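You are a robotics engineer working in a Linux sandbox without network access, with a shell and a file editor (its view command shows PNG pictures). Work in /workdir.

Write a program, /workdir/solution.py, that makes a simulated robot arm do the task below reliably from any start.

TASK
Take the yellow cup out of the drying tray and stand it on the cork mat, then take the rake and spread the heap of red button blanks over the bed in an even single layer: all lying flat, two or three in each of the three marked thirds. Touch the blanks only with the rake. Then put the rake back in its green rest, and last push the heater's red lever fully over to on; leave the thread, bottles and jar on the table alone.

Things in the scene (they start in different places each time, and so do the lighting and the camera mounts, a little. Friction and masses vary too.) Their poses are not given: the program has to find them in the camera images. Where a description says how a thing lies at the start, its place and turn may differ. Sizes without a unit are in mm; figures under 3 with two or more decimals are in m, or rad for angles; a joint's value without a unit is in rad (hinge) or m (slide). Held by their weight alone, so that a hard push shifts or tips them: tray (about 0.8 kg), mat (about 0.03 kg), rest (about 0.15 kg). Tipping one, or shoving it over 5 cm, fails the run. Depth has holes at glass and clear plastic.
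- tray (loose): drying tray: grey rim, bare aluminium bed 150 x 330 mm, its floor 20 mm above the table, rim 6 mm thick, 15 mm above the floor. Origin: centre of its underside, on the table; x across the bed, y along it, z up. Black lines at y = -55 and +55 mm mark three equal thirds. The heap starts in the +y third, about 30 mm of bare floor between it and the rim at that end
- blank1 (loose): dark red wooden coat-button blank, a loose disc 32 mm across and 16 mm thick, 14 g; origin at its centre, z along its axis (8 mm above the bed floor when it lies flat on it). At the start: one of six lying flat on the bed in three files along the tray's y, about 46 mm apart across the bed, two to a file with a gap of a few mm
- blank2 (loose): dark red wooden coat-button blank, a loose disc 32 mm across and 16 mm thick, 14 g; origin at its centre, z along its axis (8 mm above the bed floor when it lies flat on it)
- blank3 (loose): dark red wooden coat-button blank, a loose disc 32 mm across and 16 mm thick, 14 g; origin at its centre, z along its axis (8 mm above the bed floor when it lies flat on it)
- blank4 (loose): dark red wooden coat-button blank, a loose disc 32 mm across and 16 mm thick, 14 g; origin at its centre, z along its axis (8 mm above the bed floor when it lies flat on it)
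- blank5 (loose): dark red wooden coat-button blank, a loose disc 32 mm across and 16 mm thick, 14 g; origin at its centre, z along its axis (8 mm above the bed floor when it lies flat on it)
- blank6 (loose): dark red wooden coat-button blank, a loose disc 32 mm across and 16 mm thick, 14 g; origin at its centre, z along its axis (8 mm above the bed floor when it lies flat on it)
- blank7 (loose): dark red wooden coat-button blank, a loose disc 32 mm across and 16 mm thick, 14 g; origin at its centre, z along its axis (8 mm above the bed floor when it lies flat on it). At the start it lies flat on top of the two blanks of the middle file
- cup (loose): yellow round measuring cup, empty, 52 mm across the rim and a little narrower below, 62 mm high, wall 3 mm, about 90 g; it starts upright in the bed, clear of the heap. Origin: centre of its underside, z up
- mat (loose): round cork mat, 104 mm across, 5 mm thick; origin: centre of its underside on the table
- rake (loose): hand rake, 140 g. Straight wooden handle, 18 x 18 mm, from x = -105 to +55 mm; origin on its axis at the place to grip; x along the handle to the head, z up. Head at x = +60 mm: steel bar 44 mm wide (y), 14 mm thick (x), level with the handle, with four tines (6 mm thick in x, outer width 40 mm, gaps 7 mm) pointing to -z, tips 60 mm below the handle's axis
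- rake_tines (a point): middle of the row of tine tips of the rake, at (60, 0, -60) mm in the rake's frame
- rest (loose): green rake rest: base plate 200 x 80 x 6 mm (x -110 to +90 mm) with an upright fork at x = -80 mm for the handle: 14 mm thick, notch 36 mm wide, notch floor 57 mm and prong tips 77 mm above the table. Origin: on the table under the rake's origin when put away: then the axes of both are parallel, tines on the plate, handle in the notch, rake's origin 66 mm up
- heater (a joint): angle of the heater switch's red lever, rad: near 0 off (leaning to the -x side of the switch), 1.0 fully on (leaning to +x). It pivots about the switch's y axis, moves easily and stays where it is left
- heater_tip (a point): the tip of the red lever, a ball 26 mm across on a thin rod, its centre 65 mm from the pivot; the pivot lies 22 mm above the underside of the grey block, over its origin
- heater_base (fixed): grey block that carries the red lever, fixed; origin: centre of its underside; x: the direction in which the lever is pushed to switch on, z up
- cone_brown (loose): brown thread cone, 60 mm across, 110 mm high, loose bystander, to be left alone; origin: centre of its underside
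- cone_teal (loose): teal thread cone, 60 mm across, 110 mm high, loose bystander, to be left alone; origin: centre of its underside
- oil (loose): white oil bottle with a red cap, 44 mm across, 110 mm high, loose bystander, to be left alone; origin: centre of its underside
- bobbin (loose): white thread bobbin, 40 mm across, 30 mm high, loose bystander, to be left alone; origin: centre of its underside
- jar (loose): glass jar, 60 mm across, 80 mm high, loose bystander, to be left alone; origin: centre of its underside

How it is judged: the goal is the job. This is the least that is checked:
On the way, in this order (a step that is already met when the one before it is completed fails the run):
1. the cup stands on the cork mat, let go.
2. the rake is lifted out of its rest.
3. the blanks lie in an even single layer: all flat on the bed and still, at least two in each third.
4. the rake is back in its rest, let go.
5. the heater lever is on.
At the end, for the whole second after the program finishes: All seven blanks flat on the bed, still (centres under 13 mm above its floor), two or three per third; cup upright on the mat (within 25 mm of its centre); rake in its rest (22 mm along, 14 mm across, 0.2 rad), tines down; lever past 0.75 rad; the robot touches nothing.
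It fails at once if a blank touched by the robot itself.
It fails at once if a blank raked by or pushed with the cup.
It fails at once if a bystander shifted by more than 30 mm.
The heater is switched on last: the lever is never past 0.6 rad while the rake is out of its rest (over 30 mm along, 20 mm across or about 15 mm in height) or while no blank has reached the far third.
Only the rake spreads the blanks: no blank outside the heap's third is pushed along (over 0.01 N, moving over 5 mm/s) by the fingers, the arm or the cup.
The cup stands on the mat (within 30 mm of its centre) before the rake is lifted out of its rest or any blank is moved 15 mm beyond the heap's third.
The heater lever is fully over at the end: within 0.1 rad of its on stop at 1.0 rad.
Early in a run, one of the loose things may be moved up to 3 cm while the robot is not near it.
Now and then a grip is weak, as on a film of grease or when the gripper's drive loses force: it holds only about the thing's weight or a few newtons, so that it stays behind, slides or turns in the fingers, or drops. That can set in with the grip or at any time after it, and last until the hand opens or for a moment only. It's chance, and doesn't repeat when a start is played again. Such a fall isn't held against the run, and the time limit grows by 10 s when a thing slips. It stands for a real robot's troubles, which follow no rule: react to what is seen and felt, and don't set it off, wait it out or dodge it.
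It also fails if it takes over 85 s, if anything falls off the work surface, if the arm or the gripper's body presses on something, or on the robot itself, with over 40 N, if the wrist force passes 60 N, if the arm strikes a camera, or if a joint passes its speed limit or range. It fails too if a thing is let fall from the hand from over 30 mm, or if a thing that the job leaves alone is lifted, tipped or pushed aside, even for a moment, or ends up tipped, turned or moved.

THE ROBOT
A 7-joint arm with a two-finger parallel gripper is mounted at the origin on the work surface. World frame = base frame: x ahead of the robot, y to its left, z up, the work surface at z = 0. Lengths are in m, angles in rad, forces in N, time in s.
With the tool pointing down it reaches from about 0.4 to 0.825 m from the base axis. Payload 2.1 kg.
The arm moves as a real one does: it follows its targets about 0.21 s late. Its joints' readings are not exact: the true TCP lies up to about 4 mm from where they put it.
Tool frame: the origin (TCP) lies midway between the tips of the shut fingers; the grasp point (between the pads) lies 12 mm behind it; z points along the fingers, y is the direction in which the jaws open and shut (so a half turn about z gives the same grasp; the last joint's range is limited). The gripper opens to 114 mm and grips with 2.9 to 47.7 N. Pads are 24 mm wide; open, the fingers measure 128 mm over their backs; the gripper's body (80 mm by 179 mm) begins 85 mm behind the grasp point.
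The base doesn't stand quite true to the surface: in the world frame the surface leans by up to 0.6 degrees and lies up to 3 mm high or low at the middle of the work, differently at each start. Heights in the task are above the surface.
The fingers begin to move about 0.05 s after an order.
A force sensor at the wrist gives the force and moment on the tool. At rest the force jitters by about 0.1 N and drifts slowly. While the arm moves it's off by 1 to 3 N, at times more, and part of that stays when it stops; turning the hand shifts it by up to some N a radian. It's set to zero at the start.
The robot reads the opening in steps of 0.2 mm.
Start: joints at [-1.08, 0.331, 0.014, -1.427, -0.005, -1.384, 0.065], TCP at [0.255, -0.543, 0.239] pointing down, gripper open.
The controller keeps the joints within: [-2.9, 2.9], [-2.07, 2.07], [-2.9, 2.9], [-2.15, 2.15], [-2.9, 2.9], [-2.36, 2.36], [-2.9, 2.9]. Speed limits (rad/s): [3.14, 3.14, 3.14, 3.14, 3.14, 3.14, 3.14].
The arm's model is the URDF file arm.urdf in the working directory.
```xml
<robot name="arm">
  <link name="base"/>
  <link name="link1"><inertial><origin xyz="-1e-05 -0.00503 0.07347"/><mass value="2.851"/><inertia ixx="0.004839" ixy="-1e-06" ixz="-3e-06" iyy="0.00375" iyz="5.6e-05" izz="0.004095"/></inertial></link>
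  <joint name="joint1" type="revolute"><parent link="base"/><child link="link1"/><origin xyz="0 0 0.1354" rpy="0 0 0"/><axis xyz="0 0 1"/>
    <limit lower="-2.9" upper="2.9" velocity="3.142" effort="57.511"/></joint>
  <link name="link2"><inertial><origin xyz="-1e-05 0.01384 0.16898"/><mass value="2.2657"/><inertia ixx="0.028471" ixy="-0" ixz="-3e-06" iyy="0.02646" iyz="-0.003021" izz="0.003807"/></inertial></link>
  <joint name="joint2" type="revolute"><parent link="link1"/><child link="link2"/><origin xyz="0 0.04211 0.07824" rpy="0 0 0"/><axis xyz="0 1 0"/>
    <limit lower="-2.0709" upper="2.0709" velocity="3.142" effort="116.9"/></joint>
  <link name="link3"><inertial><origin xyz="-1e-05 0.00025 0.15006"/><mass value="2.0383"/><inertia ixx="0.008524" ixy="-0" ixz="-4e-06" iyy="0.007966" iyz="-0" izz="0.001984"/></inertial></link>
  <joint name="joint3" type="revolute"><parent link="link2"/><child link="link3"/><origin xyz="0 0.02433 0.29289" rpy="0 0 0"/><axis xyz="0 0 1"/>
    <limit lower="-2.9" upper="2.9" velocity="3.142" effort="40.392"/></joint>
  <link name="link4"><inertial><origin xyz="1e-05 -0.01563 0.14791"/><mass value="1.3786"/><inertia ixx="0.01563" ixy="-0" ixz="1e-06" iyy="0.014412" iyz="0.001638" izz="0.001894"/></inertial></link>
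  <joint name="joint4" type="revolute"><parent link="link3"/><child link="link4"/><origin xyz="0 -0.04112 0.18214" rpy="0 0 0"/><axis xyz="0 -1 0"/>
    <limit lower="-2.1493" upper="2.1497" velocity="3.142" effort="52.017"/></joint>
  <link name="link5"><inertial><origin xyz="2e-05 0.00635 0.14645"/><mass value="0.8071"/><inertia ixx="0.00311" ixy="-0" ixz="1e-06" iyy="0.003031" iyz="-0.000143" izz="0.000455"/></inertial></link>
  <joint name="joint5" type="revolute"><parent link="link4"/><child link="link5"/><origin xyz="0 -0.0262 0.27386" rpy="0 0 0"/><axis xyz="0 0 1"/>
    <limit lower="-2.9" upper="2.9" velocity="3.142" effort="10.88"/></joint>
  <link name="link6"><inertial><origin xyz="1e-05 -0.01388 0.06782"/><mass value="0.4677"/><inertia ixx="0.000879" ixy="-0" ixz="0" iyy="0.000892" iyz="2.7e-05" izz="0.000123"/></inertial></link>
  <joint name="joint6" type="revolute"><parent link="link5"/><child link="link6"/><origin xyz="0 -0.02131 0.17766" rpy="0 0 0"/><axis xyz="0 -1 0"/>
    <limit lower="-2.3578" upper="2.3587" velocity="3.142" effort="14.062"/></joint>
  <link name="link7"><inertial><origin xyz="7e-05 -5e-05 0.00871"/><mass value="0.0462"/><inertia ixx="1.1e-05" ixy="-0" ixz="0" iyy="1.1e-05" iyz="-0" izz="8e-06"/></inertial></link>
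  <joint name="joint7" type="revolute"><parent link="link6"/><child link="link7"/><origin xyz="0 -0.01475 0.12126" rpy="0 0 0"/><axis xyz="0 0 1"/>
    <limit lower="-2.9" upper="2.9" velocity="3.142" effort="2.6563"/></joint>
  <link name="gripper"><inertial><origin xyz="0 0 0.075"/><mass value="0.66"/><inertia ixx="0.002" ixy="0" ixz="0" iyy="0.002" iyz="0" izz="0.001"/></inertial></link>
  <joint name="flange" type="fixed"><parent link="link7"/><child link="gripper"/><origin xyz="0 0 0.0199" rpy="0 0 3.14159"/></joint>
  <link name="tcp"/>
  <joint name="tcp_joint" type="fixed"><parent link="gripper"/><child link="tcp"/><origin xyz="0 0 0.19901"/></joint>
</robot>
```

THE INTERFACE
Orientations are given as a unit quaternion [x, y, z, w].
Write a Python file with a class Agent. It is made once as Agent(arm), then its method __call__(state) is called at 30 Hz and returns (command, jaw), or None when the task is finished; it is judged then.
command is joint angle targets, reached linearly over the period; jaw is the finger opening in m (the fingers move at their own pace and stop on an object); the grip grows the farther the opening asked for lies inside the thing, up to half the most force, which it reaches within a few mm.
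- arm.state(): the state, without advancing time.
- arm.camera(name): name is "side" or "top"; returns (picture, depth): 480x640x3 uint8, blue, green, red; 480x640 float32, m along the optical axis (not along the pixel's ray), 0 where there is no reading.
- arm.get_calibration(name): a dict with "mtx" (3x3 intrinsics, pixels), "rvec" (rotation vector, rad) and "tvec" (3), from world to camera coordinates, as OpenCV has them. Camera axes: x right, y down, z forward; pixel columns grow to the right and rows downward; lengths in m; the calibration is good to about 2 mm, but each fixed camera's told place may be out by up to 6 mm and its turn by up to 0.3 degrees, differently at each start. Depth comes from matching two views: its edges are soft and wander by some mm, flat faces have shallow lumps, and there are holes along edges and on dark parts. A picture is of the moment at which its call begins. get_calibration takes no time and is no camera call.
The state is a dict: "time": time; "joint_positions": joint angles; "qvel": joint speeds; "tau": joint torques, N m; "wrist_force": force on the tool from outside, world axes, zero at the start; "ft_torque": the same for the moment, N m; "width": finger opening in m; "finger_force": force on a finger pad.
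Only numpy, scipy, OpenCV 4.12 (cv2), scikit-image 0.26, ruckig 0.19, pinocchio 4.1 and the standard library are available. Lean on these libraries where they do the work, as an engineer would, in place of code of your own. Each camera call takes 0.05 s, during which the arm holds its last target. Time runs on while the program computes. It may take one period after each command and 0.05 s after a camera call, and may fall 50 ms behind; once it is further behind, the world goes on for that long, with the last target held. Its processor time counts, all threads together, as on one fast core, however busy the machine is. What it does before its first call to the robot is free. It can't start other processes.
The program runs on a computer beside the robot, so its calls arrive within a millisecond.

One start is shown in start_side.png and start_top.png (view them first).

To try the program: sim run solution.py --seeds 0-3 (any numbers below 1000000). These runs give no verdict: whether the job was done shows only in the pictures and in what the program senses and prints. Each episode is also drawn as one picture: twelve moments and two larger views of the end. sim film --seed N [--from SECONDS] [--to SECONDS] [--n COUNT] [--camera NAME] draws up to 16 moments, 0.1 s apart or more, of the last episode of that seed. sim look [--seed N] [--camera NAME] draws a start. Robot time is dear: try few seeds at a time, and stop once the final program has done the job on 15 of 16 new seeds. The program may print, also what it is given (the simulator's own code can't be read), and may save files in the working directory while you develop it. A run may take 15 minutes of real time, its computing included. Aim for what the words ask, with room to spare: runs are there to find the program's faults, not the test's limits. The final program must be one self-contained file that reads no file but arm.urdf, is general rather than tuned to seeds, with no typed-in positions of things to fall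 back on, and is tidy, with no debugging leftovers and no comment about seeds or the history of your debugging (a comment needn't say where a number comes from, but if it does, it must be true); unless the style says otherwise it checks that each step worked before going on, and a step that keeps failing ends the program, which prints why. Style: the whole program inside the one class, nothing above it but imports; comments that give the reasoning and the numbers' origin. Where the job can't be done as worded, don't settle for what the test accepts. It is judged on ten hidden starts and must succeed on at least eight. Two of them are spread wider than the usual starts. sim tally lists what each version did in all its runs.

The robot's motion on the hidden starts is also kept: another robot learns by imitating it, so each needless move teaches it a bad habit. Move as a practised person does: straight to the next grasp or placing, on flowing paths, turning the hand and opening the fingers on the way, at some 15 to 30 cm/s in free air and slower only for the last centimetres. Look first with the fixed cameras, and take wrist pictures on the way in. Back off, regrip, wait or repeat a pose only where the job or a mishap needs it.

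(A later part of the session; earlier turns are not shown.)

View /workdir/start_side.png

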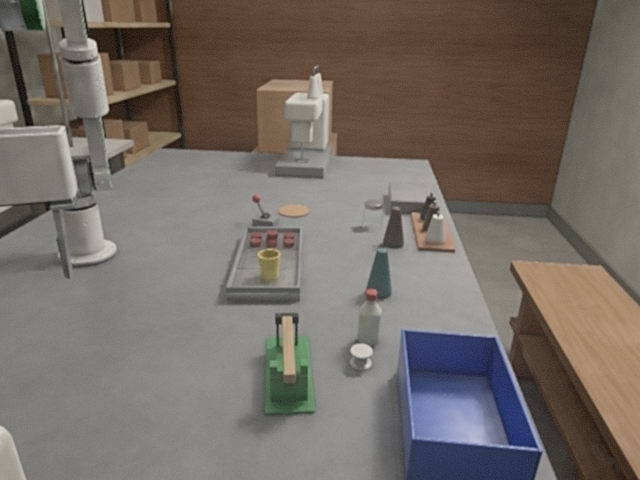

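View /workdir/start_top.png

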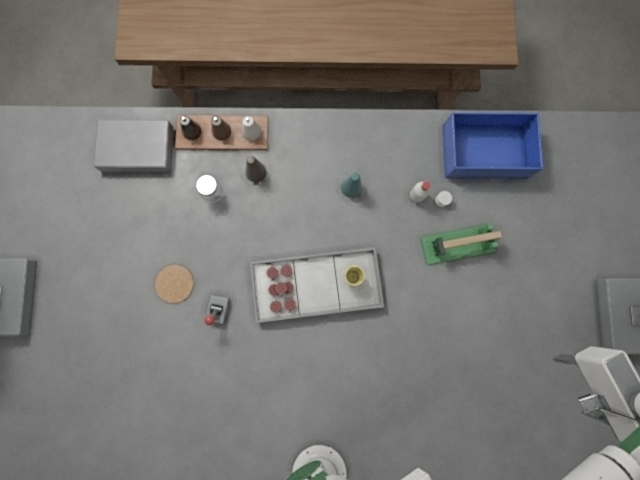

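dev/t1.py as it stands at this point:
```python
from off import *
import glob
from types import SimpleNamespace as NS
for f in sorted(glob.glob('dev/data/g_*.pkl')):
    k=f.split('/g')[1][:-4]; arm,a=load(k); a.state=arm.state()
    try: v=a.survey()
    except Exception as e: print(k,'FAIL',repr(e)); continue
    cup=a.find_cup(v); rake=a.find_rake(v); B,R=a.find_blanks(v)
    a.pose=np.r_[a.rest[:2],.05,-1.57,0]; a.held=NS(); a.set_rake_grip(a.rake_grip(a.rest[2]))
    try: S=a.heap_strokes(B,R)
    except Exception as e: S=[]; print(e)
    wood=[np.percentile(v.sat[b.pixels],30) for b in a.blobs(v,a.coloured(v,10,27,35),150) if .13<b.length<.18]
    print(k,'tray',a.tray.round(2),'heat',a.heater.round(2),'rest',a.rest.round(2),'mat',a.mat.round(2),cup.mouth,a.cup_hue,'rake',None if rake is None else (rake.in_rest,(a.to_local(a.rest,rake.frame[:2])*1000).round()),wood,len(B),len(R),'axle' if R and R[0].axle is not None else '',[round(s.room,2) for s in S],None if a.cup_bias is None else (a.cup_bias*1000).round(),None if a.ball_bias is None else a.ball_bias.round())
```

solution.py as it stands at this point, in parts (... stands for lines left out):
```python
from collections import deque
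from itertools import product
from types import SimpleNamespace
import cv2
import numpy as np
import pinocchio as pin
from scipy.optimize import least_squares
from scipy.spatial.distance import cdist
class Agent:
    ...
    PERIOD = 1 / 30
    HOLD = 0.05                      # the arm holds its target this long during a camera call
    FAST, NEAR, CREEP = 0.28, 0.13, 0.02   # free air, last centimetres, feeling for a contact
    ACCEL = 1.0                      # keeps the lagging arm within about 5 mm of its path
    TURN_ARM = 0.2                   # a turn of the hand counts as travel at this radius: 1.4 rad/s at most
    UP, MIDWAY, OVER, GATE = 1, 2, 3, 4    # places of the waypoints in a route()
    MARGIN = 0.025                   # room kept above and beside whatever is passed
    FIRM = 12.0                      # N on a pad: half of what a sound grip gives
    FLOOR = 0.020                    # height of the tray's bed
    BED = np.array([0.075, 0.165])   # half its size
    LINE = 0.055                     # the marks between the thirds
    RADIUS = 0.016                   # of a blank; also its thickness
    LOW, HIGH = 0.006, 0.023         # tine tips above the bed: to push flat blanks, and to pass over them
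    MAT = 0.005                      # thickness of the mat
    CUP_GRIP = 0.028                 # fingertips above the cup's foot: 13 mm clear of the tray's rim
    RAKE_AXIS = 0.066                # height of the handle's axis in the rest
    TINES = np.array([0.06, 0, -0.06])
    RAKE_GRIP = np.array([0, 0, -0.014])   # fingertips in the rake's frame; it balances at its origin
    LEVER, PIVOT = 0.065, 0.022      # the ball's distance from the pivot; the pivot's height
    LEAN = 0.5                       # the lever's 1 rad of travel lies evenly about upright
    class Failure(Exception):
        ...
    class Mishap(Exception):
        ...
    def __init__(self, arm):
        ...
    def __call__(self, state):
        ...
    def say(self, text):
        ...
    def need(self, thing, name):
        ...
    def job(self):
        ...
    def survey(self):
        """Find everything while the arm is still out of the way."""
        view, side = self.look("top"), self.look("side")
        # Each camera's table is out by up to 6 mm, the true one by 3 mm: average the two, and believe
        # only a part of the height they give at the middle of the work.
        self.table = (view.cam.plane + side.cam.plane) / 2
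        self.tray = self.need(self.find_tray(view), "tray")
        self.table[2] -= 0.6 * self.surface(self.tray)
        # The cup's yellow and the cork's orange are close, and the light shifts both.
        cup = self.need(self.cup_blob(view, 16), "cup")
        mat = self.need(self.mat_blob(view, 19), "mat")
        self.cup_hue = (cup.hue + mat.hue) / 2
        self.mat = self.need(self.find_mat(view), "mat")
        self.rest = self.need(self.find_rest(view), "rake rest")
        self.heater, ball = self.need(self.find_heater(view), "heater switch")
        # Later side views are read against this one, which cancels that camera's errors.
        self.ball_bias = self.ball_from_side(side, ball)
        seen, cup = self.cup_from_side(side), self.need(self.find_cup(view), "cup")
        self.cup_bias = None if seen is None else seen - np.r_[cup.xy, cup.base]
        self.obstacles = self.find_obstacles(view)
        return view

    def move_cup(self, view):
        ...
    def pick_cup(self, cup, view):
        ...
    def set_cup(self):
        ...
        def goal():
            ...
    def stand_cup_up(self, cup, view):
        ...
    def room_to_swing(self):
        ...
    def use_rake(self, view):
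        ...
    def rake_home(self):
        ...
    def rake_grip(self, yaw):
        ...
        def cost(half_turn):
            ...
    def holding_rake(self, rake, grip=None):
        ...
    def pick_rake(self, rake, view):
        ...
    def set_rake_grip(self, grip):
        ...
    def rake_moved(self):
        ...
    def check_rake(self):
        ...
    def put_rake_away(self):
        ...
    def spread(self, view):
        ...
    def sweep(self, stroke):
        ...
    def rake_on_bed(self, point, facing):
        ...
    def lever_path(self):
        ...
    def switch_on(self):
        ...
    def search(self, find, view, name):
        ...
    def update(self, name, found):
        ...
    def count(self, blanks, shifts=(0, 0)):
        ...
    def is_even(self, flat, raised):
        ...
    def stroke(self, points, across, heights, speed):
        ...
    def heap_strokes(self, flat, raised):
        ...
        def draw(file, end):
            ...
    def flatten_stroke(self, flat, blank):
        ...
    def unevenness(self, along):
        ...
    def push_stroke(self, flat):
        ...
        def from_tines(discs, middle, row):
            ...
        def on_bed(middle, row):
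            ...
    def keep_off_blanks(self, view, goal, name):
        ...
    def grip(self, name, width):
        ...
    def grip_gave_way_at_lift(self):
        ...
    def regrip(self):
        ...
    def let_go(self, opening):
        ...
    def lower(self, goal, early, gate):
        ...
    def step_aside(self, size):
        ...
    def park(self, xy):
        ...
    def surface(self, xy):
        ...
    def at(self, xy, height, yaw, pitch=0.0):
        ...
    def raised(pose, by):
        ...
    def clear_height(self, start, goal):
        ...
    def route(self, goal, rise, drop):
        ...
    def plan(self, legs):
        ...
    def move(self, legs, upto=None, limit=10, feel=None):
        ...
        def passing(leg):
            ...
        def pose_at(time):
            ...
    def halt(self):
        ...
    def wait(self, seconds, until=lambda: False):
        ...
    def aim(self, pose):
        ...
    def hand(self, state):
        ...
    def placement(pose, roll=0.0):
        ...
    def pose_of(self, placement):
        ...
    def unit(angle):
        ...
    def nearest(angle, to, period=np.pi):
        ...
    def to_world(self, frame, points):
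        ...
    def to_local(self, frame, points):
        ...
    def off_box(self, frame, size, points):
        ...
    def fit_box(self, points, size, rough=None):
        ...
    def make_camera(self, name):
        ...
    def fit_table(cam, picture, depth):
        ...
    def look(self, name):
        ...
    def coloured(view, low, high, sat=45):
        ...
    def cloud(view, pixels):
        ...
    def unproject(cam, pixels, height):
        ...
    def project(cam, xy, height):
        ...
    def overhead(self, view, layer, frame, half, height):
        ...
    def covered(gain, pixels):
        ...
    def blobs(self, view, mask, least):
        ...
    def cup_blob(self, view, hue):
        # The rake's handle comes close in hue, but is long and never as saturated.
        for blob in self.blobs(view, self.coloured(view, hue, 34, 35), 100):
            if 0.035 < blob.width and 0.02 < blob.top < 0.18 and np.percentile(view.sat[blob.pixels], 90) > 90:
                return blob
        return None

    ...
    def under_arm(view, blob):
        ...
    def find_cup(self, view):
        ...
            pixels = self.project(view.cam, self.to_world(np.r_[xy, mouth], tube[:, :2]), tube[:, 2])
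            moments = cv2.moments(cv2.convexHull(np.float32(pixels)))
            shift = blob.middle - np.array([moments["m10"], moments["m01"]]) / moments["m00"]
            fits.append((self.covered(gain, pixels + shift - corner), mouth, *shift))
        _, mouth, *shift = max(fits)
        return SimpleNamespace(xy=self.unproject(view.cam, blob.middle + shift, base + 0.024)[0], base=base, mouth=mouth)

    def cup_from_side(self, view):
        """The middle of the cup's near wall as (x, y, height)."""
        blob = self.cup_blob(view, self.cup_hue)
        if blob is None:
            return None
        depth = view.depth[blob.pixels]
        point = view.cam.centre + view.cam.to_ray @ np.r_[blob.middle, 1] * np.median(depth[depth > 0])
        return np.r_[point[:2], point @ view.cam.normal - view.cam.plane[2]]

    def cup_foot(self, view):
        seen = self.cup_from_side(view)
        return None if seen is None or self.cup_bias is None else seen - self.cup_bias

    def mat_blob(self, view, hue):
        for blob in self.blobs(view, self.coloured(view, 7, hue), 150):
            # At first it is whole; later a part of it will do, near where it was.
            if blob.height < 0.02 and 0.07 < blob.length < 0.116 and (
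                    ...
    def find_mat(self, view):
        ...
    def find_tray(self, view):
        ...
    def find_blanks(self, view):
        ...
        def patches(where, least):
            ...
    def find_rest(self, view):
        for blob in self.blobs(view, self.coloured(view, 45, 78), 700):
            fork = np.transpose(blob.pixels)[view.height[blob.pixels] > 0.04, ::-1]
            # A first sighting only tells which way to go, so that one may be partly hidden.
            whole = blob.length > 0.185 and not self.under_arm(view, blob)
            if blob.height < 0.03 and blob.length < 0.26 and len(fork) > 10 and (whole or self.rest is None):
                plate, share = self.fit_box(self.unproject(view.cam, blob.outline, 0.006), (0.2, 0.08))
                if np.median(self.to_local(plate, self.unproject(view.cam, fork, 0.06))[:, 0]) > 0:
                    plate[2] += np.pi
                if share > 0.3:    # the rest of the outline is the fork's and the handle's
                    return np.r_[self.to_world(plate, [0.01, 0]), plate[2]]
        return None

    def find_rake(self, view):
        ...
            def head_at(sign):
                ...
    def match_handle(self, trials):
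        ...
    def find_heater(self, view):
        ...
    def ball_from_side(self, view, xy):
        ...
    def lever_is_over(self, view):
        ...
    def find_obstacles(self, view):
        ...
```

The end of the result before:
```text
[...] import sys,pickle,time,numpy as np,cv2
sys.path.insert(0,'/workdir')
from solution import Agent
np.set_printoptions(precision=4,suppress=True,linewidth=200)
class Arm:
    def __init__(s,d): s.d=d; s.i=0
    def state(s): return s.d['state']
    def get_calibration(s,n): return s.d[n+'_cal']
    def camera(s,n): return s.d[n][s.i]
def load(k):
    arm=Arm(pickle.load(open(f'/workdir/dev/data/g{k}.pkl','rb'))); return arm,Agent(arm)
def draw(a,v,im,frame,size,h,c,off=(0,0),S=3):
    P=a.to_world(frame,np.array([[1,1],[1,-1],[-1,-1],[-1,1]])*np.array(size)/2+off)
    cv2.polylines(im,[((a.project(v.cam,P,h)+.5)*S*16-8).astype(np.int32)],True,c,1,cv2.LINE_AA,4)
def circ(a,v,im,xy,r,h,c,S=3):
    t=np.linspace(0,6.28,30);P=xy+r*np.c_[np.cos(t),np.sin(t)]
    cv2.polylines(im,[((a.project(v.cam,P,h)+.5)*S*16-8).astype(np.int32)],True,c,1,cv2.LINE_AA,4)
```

```bash
cd /workdir && sed -n 1200,1240p solution.py; grep -n "sat\b\|coloured(" solution.py; cat dev/t15.py dev/t8.py dev/t10.py dev/t11.py dev/t13.py; ls dev/data | grep r_; sim tally
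```

```text
            edge = np.argwhere(block > cv2.erode(block, None))[:, ::-1]
            edge = edge[np.linalg.norm(edge - blob.middle, axis=1) > 8]    # leave out the ball's own outline
            edge = self.unproject(view.cam, edge, 0.018)
            edge = edge[np.linalg.norm(edge - ball, axis=1) < 0.08]
            # In the pictures the block is 70 by 50 mm and the ball 20 to 30 mm behind its middle.
            for yaw, behind in product(np.arange(-np.pi, np.pi, 0.03), (0.019, 0.023, 0.027, 0.031)):
                frame = np.r_[ball + behind * self.unit(yaw), yaw]
                agree = np.exp(-(self.off_box(frame, (0.068, 0.048), edge) / 0.004) ** 2).sum()
                if agree > most:
                    best, most = (frame, ball), agree
        return best

    def ball_from_side(self, view, xy):
        """How many pixels the ball appears from where it would at this end of its travel, if near."""
        expected = self.project(view.cam, xy, self.PIVOT + self.LEVER * np.cos(self.LEAN))[0]
        red = np.argwhere(self.coloured(view, 170, 6, 40))[:, ::-1] - expected
        red = red[np.linalg.norm(red, axis=1) < 12]    # the cameras disagree by up to 7; the ball's radius is 4
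        return np.median(red, axis=0) if len(red) > 12 else None

    def lever_is_over(self, view):
        """Whether the ball is within about 12 mm of its end; the stop that was felt tells the rest."""
        seen = self.ball_from_side(view, self.to_world(self.heater, [self.LEVER * np.sin(self.LEAN), 0]))
        return seen is not None and (self.ball_bias is None or np.linalg.norm(seen - self.ball_bias) < 4)

    def find_obstacles(self, view):
        """(x, y, height) of what stands on the table, without the arm, the cup and the rake."""
        arm = cv2.dilate(np.uint8(view.height > 0.15), np.ones((11, 11)))
        mask = (view.height > 0.015) & (arm == 0)
        mask[1::2], mask[:, 1::2] = False, False
        points = np.c_[self.cloud(view, mask)[:, :2], view.height[mask]]
        in_tray = self.off_box(self.tray, 2 * self.BED + 0.012, points[:, :2]) < 0
        points[in_tray, 2] = np.minimum(points[in_tray, 2], self.FLOOR + 2 * self.RADIUS)
        rake = self.off_box(np.r_[self.to_world(self.rest, [0.02, 0]), self.rest[2]], (0.15, 0.08), points[:, :2]) < 0
        return points[~rake & (np.linalg.norm(points[:, :2], axis=1) < 0.95)]
557:        red = self.coloured(view, 170, 6, 60) & (view.height < 0.06)
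880:        hue, sat, value = cv2.split(cv2.cvtColor(picture, cv2.COLOR_BGR2HSV))
882:        return SimpleNamespace(cam=cam, hand=hand, picture=picture, hue=hue, sat=sat, value=value,
886:    def coloured(view, low, high, sat=45):
889:        return (above & below if low < high else above | below) & (view.sat > sat)
949:        for blob in self.blobs(view, self.coloured(view, hue, 34, 35), 100):
950:            if 0.035 < blob.width and 0.02 < blob.top < 0.18 and np.percentile(view.sat[blob.pixels], 90) > 90:
980:        yellow = (self.coloured(view, self.cup_hue, 34, 0) * view.sat)[window]
981:        gain = np.float32(yellow - 0.6 * np.median(view.sat[blob.pixels]))
1005:        for blob in self.blobs(view, self.coloured(view, 7, hue), 150):
1030:        red = self.coloured(view, 170, 6)
1107:        for blob in self.blobs(view, self.coloured(view, 45, 78), 700):
1122:        for blob in self.blobs(view, self.coloured(view, 10, 27, 35), 150):
1176:        wood, depth = self.coloured(view, 6, 28, 25)[window], view.depth[window]
1195:        for blob in self.blobs(view, self.coloured(view, 170, 6, 60), 25):
1215:        red = np.argwhere(self.coloured(view, 170, 6, 40))[:, ::-1] - expected
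from off import *
import glob,collections
S=collections.defaultdict(list)
for f in sorted(glob.glob('dev/data/g*.pkl')):
    k=f.split('/g')[1][:-4]; arm,a=load(k); a.state=arm.state(); v=a.look('top')
    c=v.picture.max(2).astype(int)-v.picture.min(2); tray=a.find_tray(v)
    XY=(v.cam.centre+v.cam.rays*v.depth[...,None])[...,:2]; work=(XY[...,0]>.28)&(XY[...,0]<.72)&(abs(XY[...,1])<.62)&(v.height<.12)
    bed=(a.off_box(tray,(.15,.33),XY.reshape(-1,2))<0).reshape(480,640)
    col=c>16; near=cv2.dilate(np.uint8(cv2.morphologyEx(np.uint8(c>22),cv2.MORPH_OPEN,np.ones((3,3)))),np.ones((15,15)))>0
    S['table99.9'].append(np.percentile(c[work&~near&~bed&(XY[...,1]>-.15)],99.9)); S['bed99'].append(np.percentile(c[bed&~near],99))
    for nm,lo,hi,ok in (('green',42,82,lambda b:b.length>.18 and b.height<.03),('wood',9,26,lambda b:.13<b.length<.19 and b.height>.05),('mat',7,19,lambda b:b.width>.09 and b.length<.125 and b.height<.02),('cup',15,34,lambda b:b.width>.04 and b.length<.08 and b.top>.04),('blank',170,6,lambda b:.025<b.height<.045 and b.length>.03),('ball',170,6,lambda b:.06<b.top<.1 and b.length<.045)):
        m=a.coloured(v,lo,hi,0)&(c>12); B=[b for b in a.blobs(v,m,25) if ok(b)]
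        if not B: print(k,'no',nm); continue
        b=B[0]; core=np.zeros((480,640),np.uint8); core[b.pixels]=1; core=cv2.erode(core&m,np.ones((5,5) if nm!='wood' else (3,3)))>0
        S[nm+'10'].append(np.percentile(c[core],10)); S[nm+'50'].append(np.median(c[core])); S[nm+'_hue'].append(np.median((v.hue[core].astype(int)+20)%180-20))
for k,x in S.items(): print(k,np.percentile(x,[0,10,50,90,100]).round(1))
print(np.percentile(np.array(S['cup_hue'])-S['mat_hue'],[0,10,50]))
from pics import *
from itertools import product
from types import SimpleNamespace as NS
A=[]
for n in (sys.argv[1:] or '2e0f e94e a9ea 0537 b185 78b6 e2be 3029 04b7 7914'.split()):
    L,a,V=views(n); gx=.018 if n in('04b7','7914') else 0
    a.held=NS(grip=a.placement([gx,0,-.014,np.pi,0],roll=np.pi))
    X=[v for name,st,v in V if name=='side' and abs(st['width']-.018)<.002]
    a.look=lambda n:X[0]; g=np.arange(-.012,.0121,.002); t=time.process_time()
    sh=a.match_handle(product([0],[0],g,g))[2:]; t0=time.process_time()-t; R=[]
    for v in X:
        a.look=lambda n:v; t=time.process_time()
        R.append(a.match_handle(product(np.r_[np.arange(-1,-.25,.08),np.arange(-.24,.25,.04),np.arange(.28,1.01,.08)],np.arange(-.021,.004,.003),[sh[0]],[sh[1]]))[:2]*1000); t=time.process_time()-t
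    R=np.array(R); tail=R[:,1]+.105*R[:,0]; print(n,sh*1000,R[:,0].round(),R[:,1].round(),'tail',tail.round(),round(t0*1e3),round(t*1e3))
from pics import *
for n in sys.argv[1:]:
    L,a,V=views(n); _,_,T,g,P,C=loadrun(n); F=g('wrist_force')
    push=np.array([np.linalg.norm(F[max(i-1,0):i+1].mean(0)-np.median(F[max(i-29,0):i+1],0)) for i in range(len(F))])
    free=(P[:,2]>.066)&(T<T[-1]-4.5)&(T<35)
    print(n,'max free push',np.sort(push[free])[-3:].round(1))
    o=[]
    for name,st,v in V:
        if name=='top' and st['time']<12:
            m=a.find_mat(v); a.update('mat',m); o.append((round(st['time'],1),None if m is None else (m*1000).round().tolist()))
    print('   mat',o)
    print('   ball',a.ball_bias,a.ball_from_side(V[-1][2],a.to_world(a.heater,[.0312,0])),a.lever_is_over(V[-1][2]),a.lever_is_over(V[1][2]))
from pics import *
T=[]
for n in sys.argv[1:]:
    L,a,V=views(n)
    for name,st,v in V:
        if name=='top':
            a.update('mat',a.find_mat(v)); c=a.find_cup(v); b=a.cup_blob(v,a.cup_hue)
            if c is None or st['time']>16: continue
            inner=np.linalg.norm(np.transpose(b.pixels)[:, ::-1] - b.middle, axis=1) < 5
            print(n,round(st['time'],1),c.xy,c.base,c.mouth,(np.nanpercentile(v.height[b.pixels][inner],[20,50])-c.base).round(3))
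            if c.mouth is not None:
                im=cv2.resize(v.picture,None,fx=6,fy=6,interpolation=cv2.INTER_CUBIC); draw(a,v,im,np.r_[c.xy,c.mouth],(.062,.048),.024,(0,0,255),S=6);draw(a,v,im,np.r_[c.xy,c.mouth],(.004,.048),.024,(255,0,0),(.031,0),S=6)
                u,w=(a.project(v.cam,c.xy,.03)[0]*6).astype(int);T.append(im[w-130:w+130,u-130:u+130])
    a.pose=np.r_[.5,.2,.1,-1.57,0]; t=time.process_time(); print('room',a.room_to_swing(),time.process_time()-t)
cv2.imwrite('pics/a.png',np.hstack(T))
from pics import *
T=[]
for n in sys.argv[2:]:
    L,a,V=views(n)
    for name,st,v in V:
        if name=='top' and st['time']>float(sys.argv[1]) and abs(st['width']-.018)<.002:
            a.update('tray',a.find_tray(v)); B,R=a.find_blanks(v); print(n,round(st['time'],1),a.tray,(B*1000).round().tolist(),[(r.xy,r.axle) for r in R])
            f=np.r_[a.tray[:2],a.tray[2]+np.pi]; half=a.BED+.01
            im=np.dstack([a.overhead(v,v.picture[...,c],f,half,.03) for c in range(3)]); im=cv2.convertScaleAbs(im,alpha=1.3)
            h=a.overhead(v,np.nan_to_num(v.height),f,half,.03); h=cv2.applyColorMap(np.uint8(np.clip((h-.015)/.045*255,0,255)),cv2.COLORMAP_TURBO)
            for r in R: cv2.circle(im,np.int32((half-r.xy)[::-1]*1000),20,(0,255,0))
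            T.append(np.hstack([im,h]))
T+=[T[0]*0]*(-len(T)%2)
cv2.imwrite('pics/a.png',cv2.resize(np.vstack([np.hstack(T[i:i+2]) for i in range(0,len(T),2)]),None,fx=1.35,fy=1.35))
r_04b7.pkl
r_0537.pkl
r_3029.pkl
r_78b6.pkl
r_7914.pkl
r_a9ea.pkl
r_b185.pkl
r_e2be.pkl
r_e94e.pkl
version 1, dev/grab.py: 8 runs, on seeds 0-7; peak wrist force 0 N, highest fall 0 mm, largest shift of a thing to be left alone 0 mm
version 2, dev/logged.py: 2 runs, on seeds 0-1; peak wrist force 9 N, highest fall 4 mm, largest shift of a thing to be left alone 0 mm
version 3, dev/probe.py: 1 runs, on seeds 3; peak wrist force 1 N, highest fall 0 mm, largest shift of a thing to be left alone 0 mm
version 4, dev/logged.py: 2 runs, on seeds 2-3; peak wrist force 10 N, highest fall 3 mm, largest shift of a thing to be left alone 0 mm
version 5, dev/logged.py: 6 runs, on seeds 4-9; peak wrist force 19 N, highest fall 4 mm, largest shift of a thing to be left alone 0 mm
version 6, dev/faulty.py: 4 runs, on seeds 0-2,4; peak wrist force 10 N, highest fall 72 mm, largest shift of a thing to be left alone 0 mm
version 7, dev/faulty.py: 3 runs, on seeds 2,4,6; peak wrist force 10 N, highest fall 70 mm, largest shift of a thing to be left alone 0 mm
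version 8, dev/grab.py: 48 runs, on seeds 100-147; peak wrist force 0 N, highest fall 0 mm, largest shift of a thing to be left alone 0 mm
The program as it stands hasn't run.
```

```bash
cd /workdir && cp solution.py dev/sol_v8.py && cat dev/pics.py && python3 - <<'E'
import re
s=open('solution.py').read()
def rep(a,b):
    global s
    assert s.count(a)==1,(s.count(a),a)
    s=s.replace(a,b)
rep('''        hue, sat, value = cv2.split(cv2.cvtColor(picture, cv2.COLOR_BGR2HSV))
''','''        hue, sat, value = cv2.split(cv2.cvtColor(picture, cv2.COLOR_BGR2HSV))
        # Glare adds white: that washes out the saturation, but leaves the gap between the channels.
        chroma = cv2.multiply(sat, value, scale=1 / 255)
''')
rep("hue=hue, sat=sat, value=value,","hue=hue, chroma=chroma, value=value,")
rep('''    def coloured(view, low, high, sat=45):
        """Mask of an OpenCV hue range. As measured: red 0, cork 13, wood 16, yellow 21, green 63."""
''','''    def coloured(view, low, high, chroma=18):
        """Mask of an OpenCV hue range.

        Hues as measured: red 0, cork 11 to 16, wood 13 to 20, yellow 18 to 28, green 58 to 67. Chromas:
        table and bed mostly under 6, the rest 17 and more, the other things 27 and more.
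        """
''')
rep("& (view.sat > sat)","& (view.chroma > chroma)")
rep("red = self.coloured(view, 170, 6, 60) & (view.height < 0.06)","red = self.coloured(view, 170, 6) & (view.height < 0.06)")
rep('''        # The rake's handle comes close in hue, but is long and never as saturated.
        for blob in self.blobs(view, self.coloured(view, hue, 34, 35), 100):
            if 0.035 < blob.width and 0.02 < blob.top < 0.18 and np.percentile(view.sat[blob.pixels], 90) > 90:
                return blob
        return None
''','''        # The rake's handle comes close in hue, but is narrow and long.
        for blob in self.blobs(view, self.coloured(view, hue, 34), 100):
            if 0.035 < blob.width and blob.length < 0.1 and 0.02 < blob.top < 0.11:
                return blob
        return None
''')
rep('''        yellow = (self.coloured(view, self.cup_hue, 34, 0) * view.sat)[window]
        gain = np.float32(yellow - 0.6 * np.median(view.sat[blob.pixels]))
''','''        yellow = (self.coloured(view, self.cup_hue, 34, 0) * view.chroma)[window]
        gain = np.float32(yellow - 0.5 * np.median(view.chroma[blob.pixels]))
''')
rep('''    def cup_from_side(self, view):
        """The middle of the cup's near wall as (x, y, height)."""
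        blob = self.cup_blob(view, self.cup_hue)
        if blob is None:
            return None
        depth = view.depth[blob.pixels]
        point = view.cam.centre + view.cam.to_ray @ np.r_[blob.middle, 1] * np.median(depth[depth > 0])
        return np.r_[point[:2], point @ view.cam.normal - view.cam.plane[2]]

    def cup_foot(self, view):
        seen = self.cup_from_side(view)
''','''    def cup_from_side(self, view, near):
        """The middle of the cup's near wall as (x, y, height), if it is within 70 mm of `near`."""
        for blob in self.blobs(view, self.coloured(view, self.cup_hue, 34), 100):
            depth = view.depth[blob.pixels]
            point = view.cam.centre + view.cam.to_ray @ np.r_[blob.middle, 1] * np.median(depth[depth > 0])
            if np.linalg.norm(point[:2] - near[:2]) < 0.07 and blob.top > 0.02:
                return np.r_[point[:2], point @ view.cam.normal - view.cam.plane[2]]
        return None

    def cup_foot(self, view):
        """The middle of the underside of the cup that is under the hand or in it."""
        seen = self.cup_from_side(view, view.hand.translation)
''')
rep('''        seen, cup = self.cup_from_side(side), self.need(self.find_cup(view), "cup")
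''','''        cup = self.need(self.find_cup(view), "cup")
        seen = self.cup_from_side(side, cup.xy)
''')
rep("for blob in self.blobs(view, self.coloured(view, 45, 78), 700):","for blob in self.blobs(view, self.coloured(view, 45, 78, 12), 700):")
rep("self.coloured(view, 10, 27, 35), 150)","self.coloured(view, 10, 27, 16), 150)")
rep("self.coloured(view, 6, 28, 25)[window]","self.coloured(view, 6, 28, 12)[window]")
rep("self.blobs(view, self.coloured(view, 170, 6, 60), 25)","self.blobs(view, self.coloured(view, 170, 6, 28), 25)")
rep("np.argwhere(self.coloured(view, 170, 6, 40))","np.argwhere(self.coloured(view, 170, 6))")
rep('''                plate, share = self.fit_box(self.unproject(view.cam, blob.outline, 0.006), (0.2, 0.08))
''','''                # The rake cuts into the green, so the plate's outline is that of the patch's convex hull.
                hull = cv2.fillConvexPoly(np.zeros_like(view.hue), cv2.convexHull(blob.outline), 1)
                outline = cv2.findContours(hull, cv2.RETR_EXTERNAL, cv2.CHAIN_APPROX_NONE)[0][0][:, 0]
                plate, share = self.fit_box(self.unproject(view.cam, outline, 0.006), (0.2, 0.08))
''')
open('solution.py','w').write(s)
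E
sed -i 's/wood=\[np.percentile(v.sat\[b.pixels\],30) for b in a.blobs(v,a.coloured(v,10,27,35),150)/wood=[np.percentile(v.chroma[b.pixels],30) for b in a.blobs(v,a.coloured(v,10,27,16),150)/' dev/t1.py; python3 dev/t1.py
```

```text
from plot import *
def views(n):
    L,a,T,g,P,C=loadrun(n); V=[]
    for name,st,r in L['pics'][:2]: a.arm.d['state']=st; a.arm.d[name]=[r]
    a.state=st; a.survey(); 
    for name,st,r in L['pics']:
        a.arm.d['state']=st; a.arm.d[name]=[r]; V.append((name,st,a.look(name)))
    return L,a,V
def crop(a,v,S=4,w=60,h=50,at=None):
    p=v.hand.translation if at is None else at
    u,r=a.project(v.cam,p[:2],p[2])[0].astype(int); u=np.clip(u,w,640-w);r=np.clip(r,h,480-h); s=np.s_[r-h:r+h,u-w:u+w]
    hh=cv2.applyColorMap(np.clip(np.nan_to_num(v.height[s])/.16*255,0,255).astype(np.uint8),cv2.COLORMAP_TURBO); hh[v.depth[s]==0]=0
    R=lambda x,i=cv2.INTER_NEAREST:cv2.resize(x,None,fx=S,fy=S,interpolation=i)
    return R(cv2.convertScaleAbs(v.picture[s],alpha=1.3),cv2.INTER_CUBIC),R(hh),lambda m:R(cv2.cvtColor(np.uint8(m[s])*255,cv2.COLOR_GRAY2BGR))
_13f1 tray [0.59 0.08 0.2 ] heat [ 0.39  0.27 -0.26] rest [ 0.55 -0.41  1.62] mat [0.53 0.38] None 15.5 rake (True, array([-2.,  1.])) [np.float64(30.0)] 6 1  [np.float64(0.15), np.float64(0.15), np.float64(0.11)] [-3. -9. 37.] [-2. -1.]
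_1c14 tray [0.59 0.02 6.14] heat [ 0.54  0.44 -0.2 ] rest [ 0.54 -0.43  1.31] mat [0.56 0.32] None 17.5 rake (True, array([-4., -7.])) [np.float64(33.0)] 6 1  [np.float64(0.16), np.float64(0.18), np.float64(0.11)] [  0. -15.  32.] [ 1. -2.]
_23d4 tray [0.47 0.07 0.19] heat [0.6  0.27 0.13] rest [ 0.43 -0.33  1.37] mat [0.39 0.35] None 16.5 rake (True, array([3., 1.])) [np.float64(27.0)] 6 1  [np.float64(0.13), np.float64(0.08), np.float64(0.17)] [-5. -6. 39.] [-2. -1.]
_25b1 tray [ 0.68 -0.08  0.08] heat [ 0.49  0.26 -0.32] rest [ 0.55 -0.44  1.54] mat [0.34 0.27] None 20.0 rake (True, array([-3.,  2.])) [np.float64(32.0)] 6 1  [np.float64(0.13), np.float64(0.09), np.float64(0.15)] [ 4.  4. 42.] [ 3. -3.]
_25c7 tray [0.65 0.05 0.16] heat [ 0.45  0.23 -0.23] rest [ 0.43 -0.35  1.72] mat [0.54 0.44] None 18.0 rake (True, array([ 1., -1.])) [np.float64(30.0)] 6 1  [np.float64(0.12), np.float64(0.16), np.float64(0.04)] [ -3. -16.  38.] [1. 0.]
_28e5 tray [ 0.64 -0.07  6.29] heat [0.52 0.27 0.16] rest [ 0.47 -0.48  1.37] mat [0.5  0.43] None 18.5 rake (True, array([1., 3.])) [np.float64(30.0)] 6 1  [np.float64(0.12), np.float64(0.08), np.float64(0.15)] [ 13. -21.  24.] [ 4. -2.]
_2dc7 tray [ 0.6  -0.02  6.16] heat [ 0.45  0.41 -0.23] rest [ 0.5  -0.41  1.31] mat [0.5  0.26] None 16.5 rake (True, array([-0., -2.])) [np.float64(26.0)] 6 1  [np.float64(0.12), np.float64(0.17), np.float64(0.08)] [ 4. -4. 42.] [ 2. -2.]
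_364e tray [0.57 0.03 0.06] heat [ 0.58  0.4  -0.11] rest [ 0.42 -0.45  1.44] mat [0.36 0.37] None 17.5 rake (True, array([-3., -5.])) [np.float64(28.0)] 6 1  [np.float64(0.14), np.float64(0.1), np.float64(0.17)] [ -6. -19.  31.] [-3. -0.]
_39ba tray [0.54 0.01 0.17] heat [0.47 0.35 0.13] rest [ 0.65 -0.29  1.43] mat [0.36 0.39] None 16.5 rake (True, array([-1., -1.])) [np.float64(34.0)] 6 1 axle [np.float64(0.2), np.float64(0.2), np.float64(0.14)] [  4. -24.  29.] [0. 0.]
_40fb tray [0.49 0.06 0.13] heat [ 0.63  0.28 -0.35] rest [ 0.6  -0.35  1.66] mat [0.37 0.4 ] None 17.5 rake (True, array([4., 1.])) [np.float64(34.0)] 6 1  [np.float64(0.15), np.float64(0.19), np.float64(0.11)] [  5. -16.  29.] [ 0. -1.]
_45d4 tray [0.54 0.08 6.11] heat [0.55 0.42 0.4 ] rest [ 0.46 -0.29  1.5 ] mat [0.32 0.3 ] None 17.0 rake (True, array([-1., -1.])) [np.float64(30.0)] 6 1  [np.float64(0.16), np.float64(0.16), np.float64(0.14)] [ 10. -12.  38.] [ 3. -1.]
_47ea tray [0.64 0.04 0.02] heat [ 0.46  0.49 -0.26] rest [ 0.42 -0.25  1.36] mat [0.54 0.3 ] None 17.5 rake (True, array([-3., -0.])) [np.float64(31.0)] 6 1  [np.float64(0.12), np.float64(0.08), np.float64(0.17)] [ -3. -17.  39.] [-1. -1.]
_4d06 tray [0.5  0.14 0.18] heat [ 0.56  0.39 -0.26] rest [ 0.48 -0.3   1.41] mat [0.39 0.45] None 15.5 rake (True, array([ 0., -1.])) [np.float64(23.0)] 6 1  [np.float64(0.12), np.float64(0.1), np.float64(0.15)] [  3. -14.  38.] [1. 0.]
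_5437 tray [0.55 0.06 6.22] heat [ 0.56  0.31 -0.44] rest [ 0.45 -0.48  1.47] mat [0.52 0.44] None 17.0 rake (True, array([ 0., -2.])) [np.float64(31.0)] 6 1  [np.float64(0.1), np.float64(0.11), np.float64(0.1)] [  8. -11.  38.] [ 2. -2.]
_615c tray [0.58 0.01 0.07] heat [ 0.53  0.31 -0.05] rest [ 0.38 -0.45  1.41] mat [0.4  0.34] None 16.0 rake (True, array([-3.,  1.])) [np.float64(32.0)] 6 1  [np.float64(0.15), np.float64(0.09), np.float64(0.15)] [ 2. -1. 36.] [-0. -3.]
_64a1 tray [0.59 0.1  0.09] heat [ 0.55  0.42 -0.02] rest [ 0.53 -0.49  1.67] mat [0.39 0.38] None 20.0 rake (True, array([ 1., -2.])) [np.float64(35.0)] 6 1 axle [np.float64(0.14), np.float64(0.17), np.float64(0.09)] [-7. -1. 39.] [-2. -2.]
_6d97 tray [0.54 0.07 6.14] heat [0.39 0.3  0.01] rest [ 0.53 -0.36  1.6 ] mat [0.54 0.38] None 18.0 rake (True, array([-4.,  0.])) [np.float64(35.0)] 6 1  [np.float64(0.2), np.float64(0.16), np.float64(0.15)] [  3. -11.  30.] [ 1. -2.]
_6e9e tray [ 0.57 -0.04  0.04] heat [ 0.48  0.36 -0.32] rest [ 0.47 -0.34  1.39] mat [0.62 0.25] None 17.5 rake (True, array([-3., -0.])) [np.float64(29.0)] 6 1  [np.float64(0.15), np.float64(0.1), np.float64(0.15)] [ -8. -16.  30.] [-4. -0.]
_7305 tray [ 0.61 -0.04  0.14] heat [0.51 0.31 0.16] rest [ 0.59 -0.34  1.31] mat [0.54 0.42] None 21.0 rake (True, array([ 1., -2.])) [np.float64(32.0)] 6 1  [np.float64(0.1), np.float64(0.09), np.float64(0.1)] [-10.   1.  41.] [-3. -2.]
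_7511 tray [0.65 0.02 6.21] heat [ 0.46  0.27 -0.47] rest [ 0.39 -0.35  1.82] mat [0.56 0.33] None 18.5 rake (True, array([-2.,  2.])) [np.float64(29.0)] 6 1  [np.float64(0.13), np.float64(0.14), np.float64(0.08)] [ -5. -26.  34.] [-2.  1.]
_7600 tray [ 0.49 -0.01  0.01] heat [0.6  0.29 0.07] rest [ 0.47 -0.51  1.44] mat [0.41 0.41] None 17.5 rake (True, array([-1.,  0.])) [np.float64(36.0)] 6 1  [np.float64(0.16), np.float64(0.14), np.float64(0.19)] [ -6. -18.  37.] [-3.  1.]
_7fe8 tray [ 0.66 -0.04  0.06] heat [ 0.56  0.21 -0.02] rest [ 0.42 -0.49  1.67] mat [0.38 0.26] None 17.5 rake (True, array([ 3., -3.])) [np.float64(30.0)] 6 1  [np.float64(0.13), np.float64(0.12), np.float64(0.08)] [-12.  -0.  38.] [-4. -1.]
_81a6 tray [ 0.62 -0.01  6.17] heat [ 0.59  0.31 -0.29] rest [ 0.48 -0.46  1.35] mat [0.48 0.26] None 16.5 rake (True, array([ 4., -0.])) [np.float64(31.0)] 6 1  [np.float64(0.13), np.float64(0.08), np.float64(0.15)] [ 8. -4. 38.] [ 2. -1.]
_90c5 tray [ 0.54 -0.11  6.1 ] heat [ 0.51  0.24 -0.35] rest [ 0.55 -0.46  1.6 ] mat [0.63 0.32] None 18.0 rake (True, array([-4.,  3.])) [np.float64(30.0)] 6 1  [np.float64(0.22), np.float64(0.2), np.float64(0.18)] [-4.  2. 36.] [-2. -2.]
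_9134 tray [0.52 0.03 0.03] heat [0.52 0.44 0.4 ] rest [ 0.44 -0.39  1.39] mat [0.48 0.31] None 16.5 rake (True, array([ 1., -2.])) [np.float64(36.0)] 6 1  [np.float64(0.21), np.float64(0.17), np.float64(0.25)] [-2.  1. 37.] [-1. -1.]
_946c tray [ 0.57 -0.03  6.22] heat [ 0.52  0.31 -0.05] rest [ 0.41 -0.41  1.54] mat [0.38 0.35] None 17.5 rake (True, array([ 1., -0.])) [np.float64(33.0)] 6 1  [np.float64(0.17), np.float64(0.13), np.float64(0.19)] [ -6. -14.  37.] [-2.  0.]
_a04b tray [ 0.54 -0.01  0.19] heat [ 0.59  0.31 -0.02] rest [ 0.56 -0.36  1.39] mat [0.47 0.27] None 16.5 rake (True, array([-1., -2.])) [np.float64(30.0)] 6 1  [np.float64(0.17), np.float64(0.15), np.float64(0.17)] [  1. -10.  43.] [ 0. -2.]
_a22c tray [0.51 0.12 6.1 ] heat [0.38 0.4  0.31] rest [ 0.5  -0.29  1.59] mat [0.5  0.42] None 17.5 rake (True, array([ 1., -0.])) [np.float64(31.0)] 6 1  [np.float64(0.19), np.float64(0.17), np.float64(0.14)] [  3. -12.  36.] [0. 0.]
_a3c4 tray [0.56 0.05 6.17] heat [0.59 0.38 0.04] rest [ 0.48 -0.36  1.28] mat [0.38 0.42] None 19.5 rake (True, array([-4., -2.])) [np.float64(30.0)] 6 1 axle [np.float64(0.17), np.float64(0.12), np.float64(0.18)] [ -4. -12.  37.] [-2. -1.]
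_b273 tray [ 0.59 -0.05  6.23] heat [ 0.52  0.24 -0.29] rest [ 0.53 -0.44  1.84] mat [0.35 0.4 ] None 20.5 rake (True, array([ 2., -2.])) [np.float64(37.0)] 6 1  [np.float64(0.15), np.float64(0.15), np.float64(0.11)] [ 3.  5. 36.] [ 1. -1.]
_b4c2 tray [ 0.58 -0.1   6.22] heat [ 0.5   0.41 -0.32] rest [ 0.4  -0.45  1.47] mat [0.61 0.24] None 18.5 rake (True, array([ 5., -3.])) [np.float64(29.0)] 6 1  [np.float64(0.13), np.float64(0.18), np.float64(0.09)] [ 2.  3. 37.] [ 1. -2.]
_b646 tray [ 0.49 -0.1   6.24] heat [ 0.62  0.32 -0.29] rest [ 0.45 -0.48  1.68] mat [0.33 0.41] None 16.5 rake (True, array([-6.,  3.])) [np.float64(27.0)] 6 1  [np.float64(0.24), np.float64(0.2), np.float64(0.22)] [ 3. -5. 39.] [ 1. -1.]
_b69d tray [ 0.64 -0.03  6.25] heat [ 0.37  0.32 -0.2 ] rest [ 0.48 -0.42  1.63] mat [0.48 0.28] None 21.0 rake (True, array([-3., -2.])) [np.float64(28.0)] 6 1  [np.float64(0.12), np.float64(0.16), np.float64(0.07)] [  1. -19.  42.] [ 0. -0.]
_bd2e tray [0.61 0.04 0.12] heat [ 0.35  0.32 -0.23] rest [ 0.52 -0.37  1.55] mat [0.49 0.43] None 17.0 rake (True, array([-0., -2.])) [np.float64(28.0)] 6 1  [np.float64(0.14), np.float64(0.1), np.float64(0.13)] [ 8. -6. 33.] [ 4. -2.]
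_ccab tray [ 0.5  -0.09  0.14] heat [0.51 0.38 0.01] rest [ 0.37 -0.29  1.62] mat [0.33 0.41] None 19.5 rake (True, array([-2., -2.])) [np.float64(35.0)] 6 1  [np.float64(0.17), np.float64(0.12), np.float64(0.1)] [ -7. -12.  38.] [-3. -1.]
_ce33 tray [ 0.48 -0.07  6.25] heat [0.61 0.35 0.1 ] rest [ 0.45 -0.39  1.86] mat [0.47 0.32] None 16.5 rake (True, array([-6.,  1.])) [np.float64(33.7)] 6 1  [np.float64(0.28), np.float64(0.23), np.float64(0.16)] [-4. -9. 32.] [-2. -1.]
_d137 tray [0.52 0.1  6.16] heat [0.37 0.4  0.07] rest [ 0.57 -0.38  1.49] mat [0.52 0.37] None 17.5 rake (True, array([ 2., -1.])) [np.float64(31.0)] 6 1  [np.float64(0.15), np.float64(0.18), np.float64(0.12)] [  5. -10.  37.] [ 3. -2.]
_d3bc tray [ 0.61 -0.1   0.04] heat [0.5  0.45 0.28] rest [ 0.39 -0.45  1.69] mat [0.47 0.29] None 17.5 rake (True, array([-4.,  1.])) [np.float64(29.0)] 6 1  [np.float64(0.11), np.float64(0.16), np.float64(0.07)] [ -4. -23.  25.] [-2.  0.]
_d482 tray [0.57 0.05 6.14] heat [ 0.43  0.34 -0.17] rest [ 0.52 -0.29  1.64] mat [0.64 0.3 ] None 20.0 rake (True, array([ 0., -3.])) [np.float64(32.5)] 6 1  [np.float64(0.18), np.float64(0.19), np.float64(0.14)] [ -1. -12.  35.] [-0. -1.]
_e0c0 tray [0.58 0.01 6.16] heat [0.4  0.47 0.13] rest [ 0.45 -0.31  1.3 ] mat [0.57 0.27] None 18.0 rake (True, array([-2.,  0.])) [np.float64(32.0)] 6 1  [np.float64(0.12), np.float64(0.17), np.float64(0.08)] [  1. -18.  37.] [0. 0.]
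_e188 tray [ 0.49 -0.11  0.05] heat [0.45 0.46 0.28] rest [ 0.46 -0.49  1.78] mat [0.6 0.4] None 17.5 rake (True, array([-1., -2.])) [np.float64(34.0)] 6 1  [np.float64(0.21), np.float64(0.17), np.float64(0.2)] [  8. -13.  37.] [1. 0.]
_e350 tray [0.54 0.12 6.18] heat [0.37 0.3  0.04] rest [ 0.49 -0.42  1.83] mat [0.49 0.42] None 17.0 rake (True, array([ 0., -1.])) [np.float64(31.0)] 6 1  [np.float64(0.13), np.float64(0.08), np.float64(0.15)] [ 9. -9. 37.] [ 3. -2.]
_e7ef tray [0.66 0.01 0.2 ] heat [0.55 0.43 0.19] rest [ 0.57 -0.39  1.27] mat [0.42 0.32] None 20.5 rake (True, array([-5., -5.])) [np.float64(34.0)] 6 1  [np.float64(0.07), np.float64(0.08), np.float64(0.03)] [ 1.  2. 43.] [ 2. -3.]
_ebc4 tray [0.59 0.11 0.1 ] heat [0.4  0.23 0.1 ] rest [ 0.49 -0.37  1.57] mat [0.49 0.35] None 17.5 rake (True, array([-2.,  3.])) [np.float64(33.0)] 6 1  [np.float64(0.13), np.float64(0.08), np.float64(0.14)] [-13.  -9.  32.] [-4. -3.]
_f5e9 tray [ 0.48 -0.04  6.16] heat [0.57 0.27 0.22] rest [ 0.44 -0.39  1.64] mat [0.51 0.41] None 15.0 rake (True, array([ 5., -2.])) [np.float64(28.0)] 6 1  [np.float64(0.15), np.float64(0.15), np.float64(0.17)] [ 9. -9. 40.] [ 2. -1.]
_f9f2 tray [0.61 0.06 6.1 ] heat [ 0.41  0.3  -0.08] rest [ 0.61 -0.33  1.84] mat [0.51 0.4 ] None 20.5 rake (True, array([ 1., -1.])) [np.float64(28.0)] 6 1 axle [np.float64(0.16), np.float64(0.12), np.float64(0.18)] [-2. -1. 38.] [ 0. -2.]
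_fedb tray [ 0.59 -0.07  6.26] heat [0.51 0.42 0.4 ] rest [ 0.48 -0.45  1.75] mat [0.41 0.34] None 19.0 rake (True, array([-6.,  0.])) [np.float64(31.0)] 6 1  [np.float64(0.12), np.float64(0.08), np.float64(0.17)] [ 1. -6. 42.] [-0. -1.]
_fff1 tray [ 0.62 -0.1   0.03] heat [0.4  0.4  0.49] rest [ 0.42 -0.48  1.31] mat [0.62 0.23] None 17.5 rake (True, array([4., 0.])) [np.float64(32.0)] 6 1  [np.float64(0.12), np.float64(0.07), np.float64(0.15)] [ 5. -1. 38.] [ 0. -0.]
```

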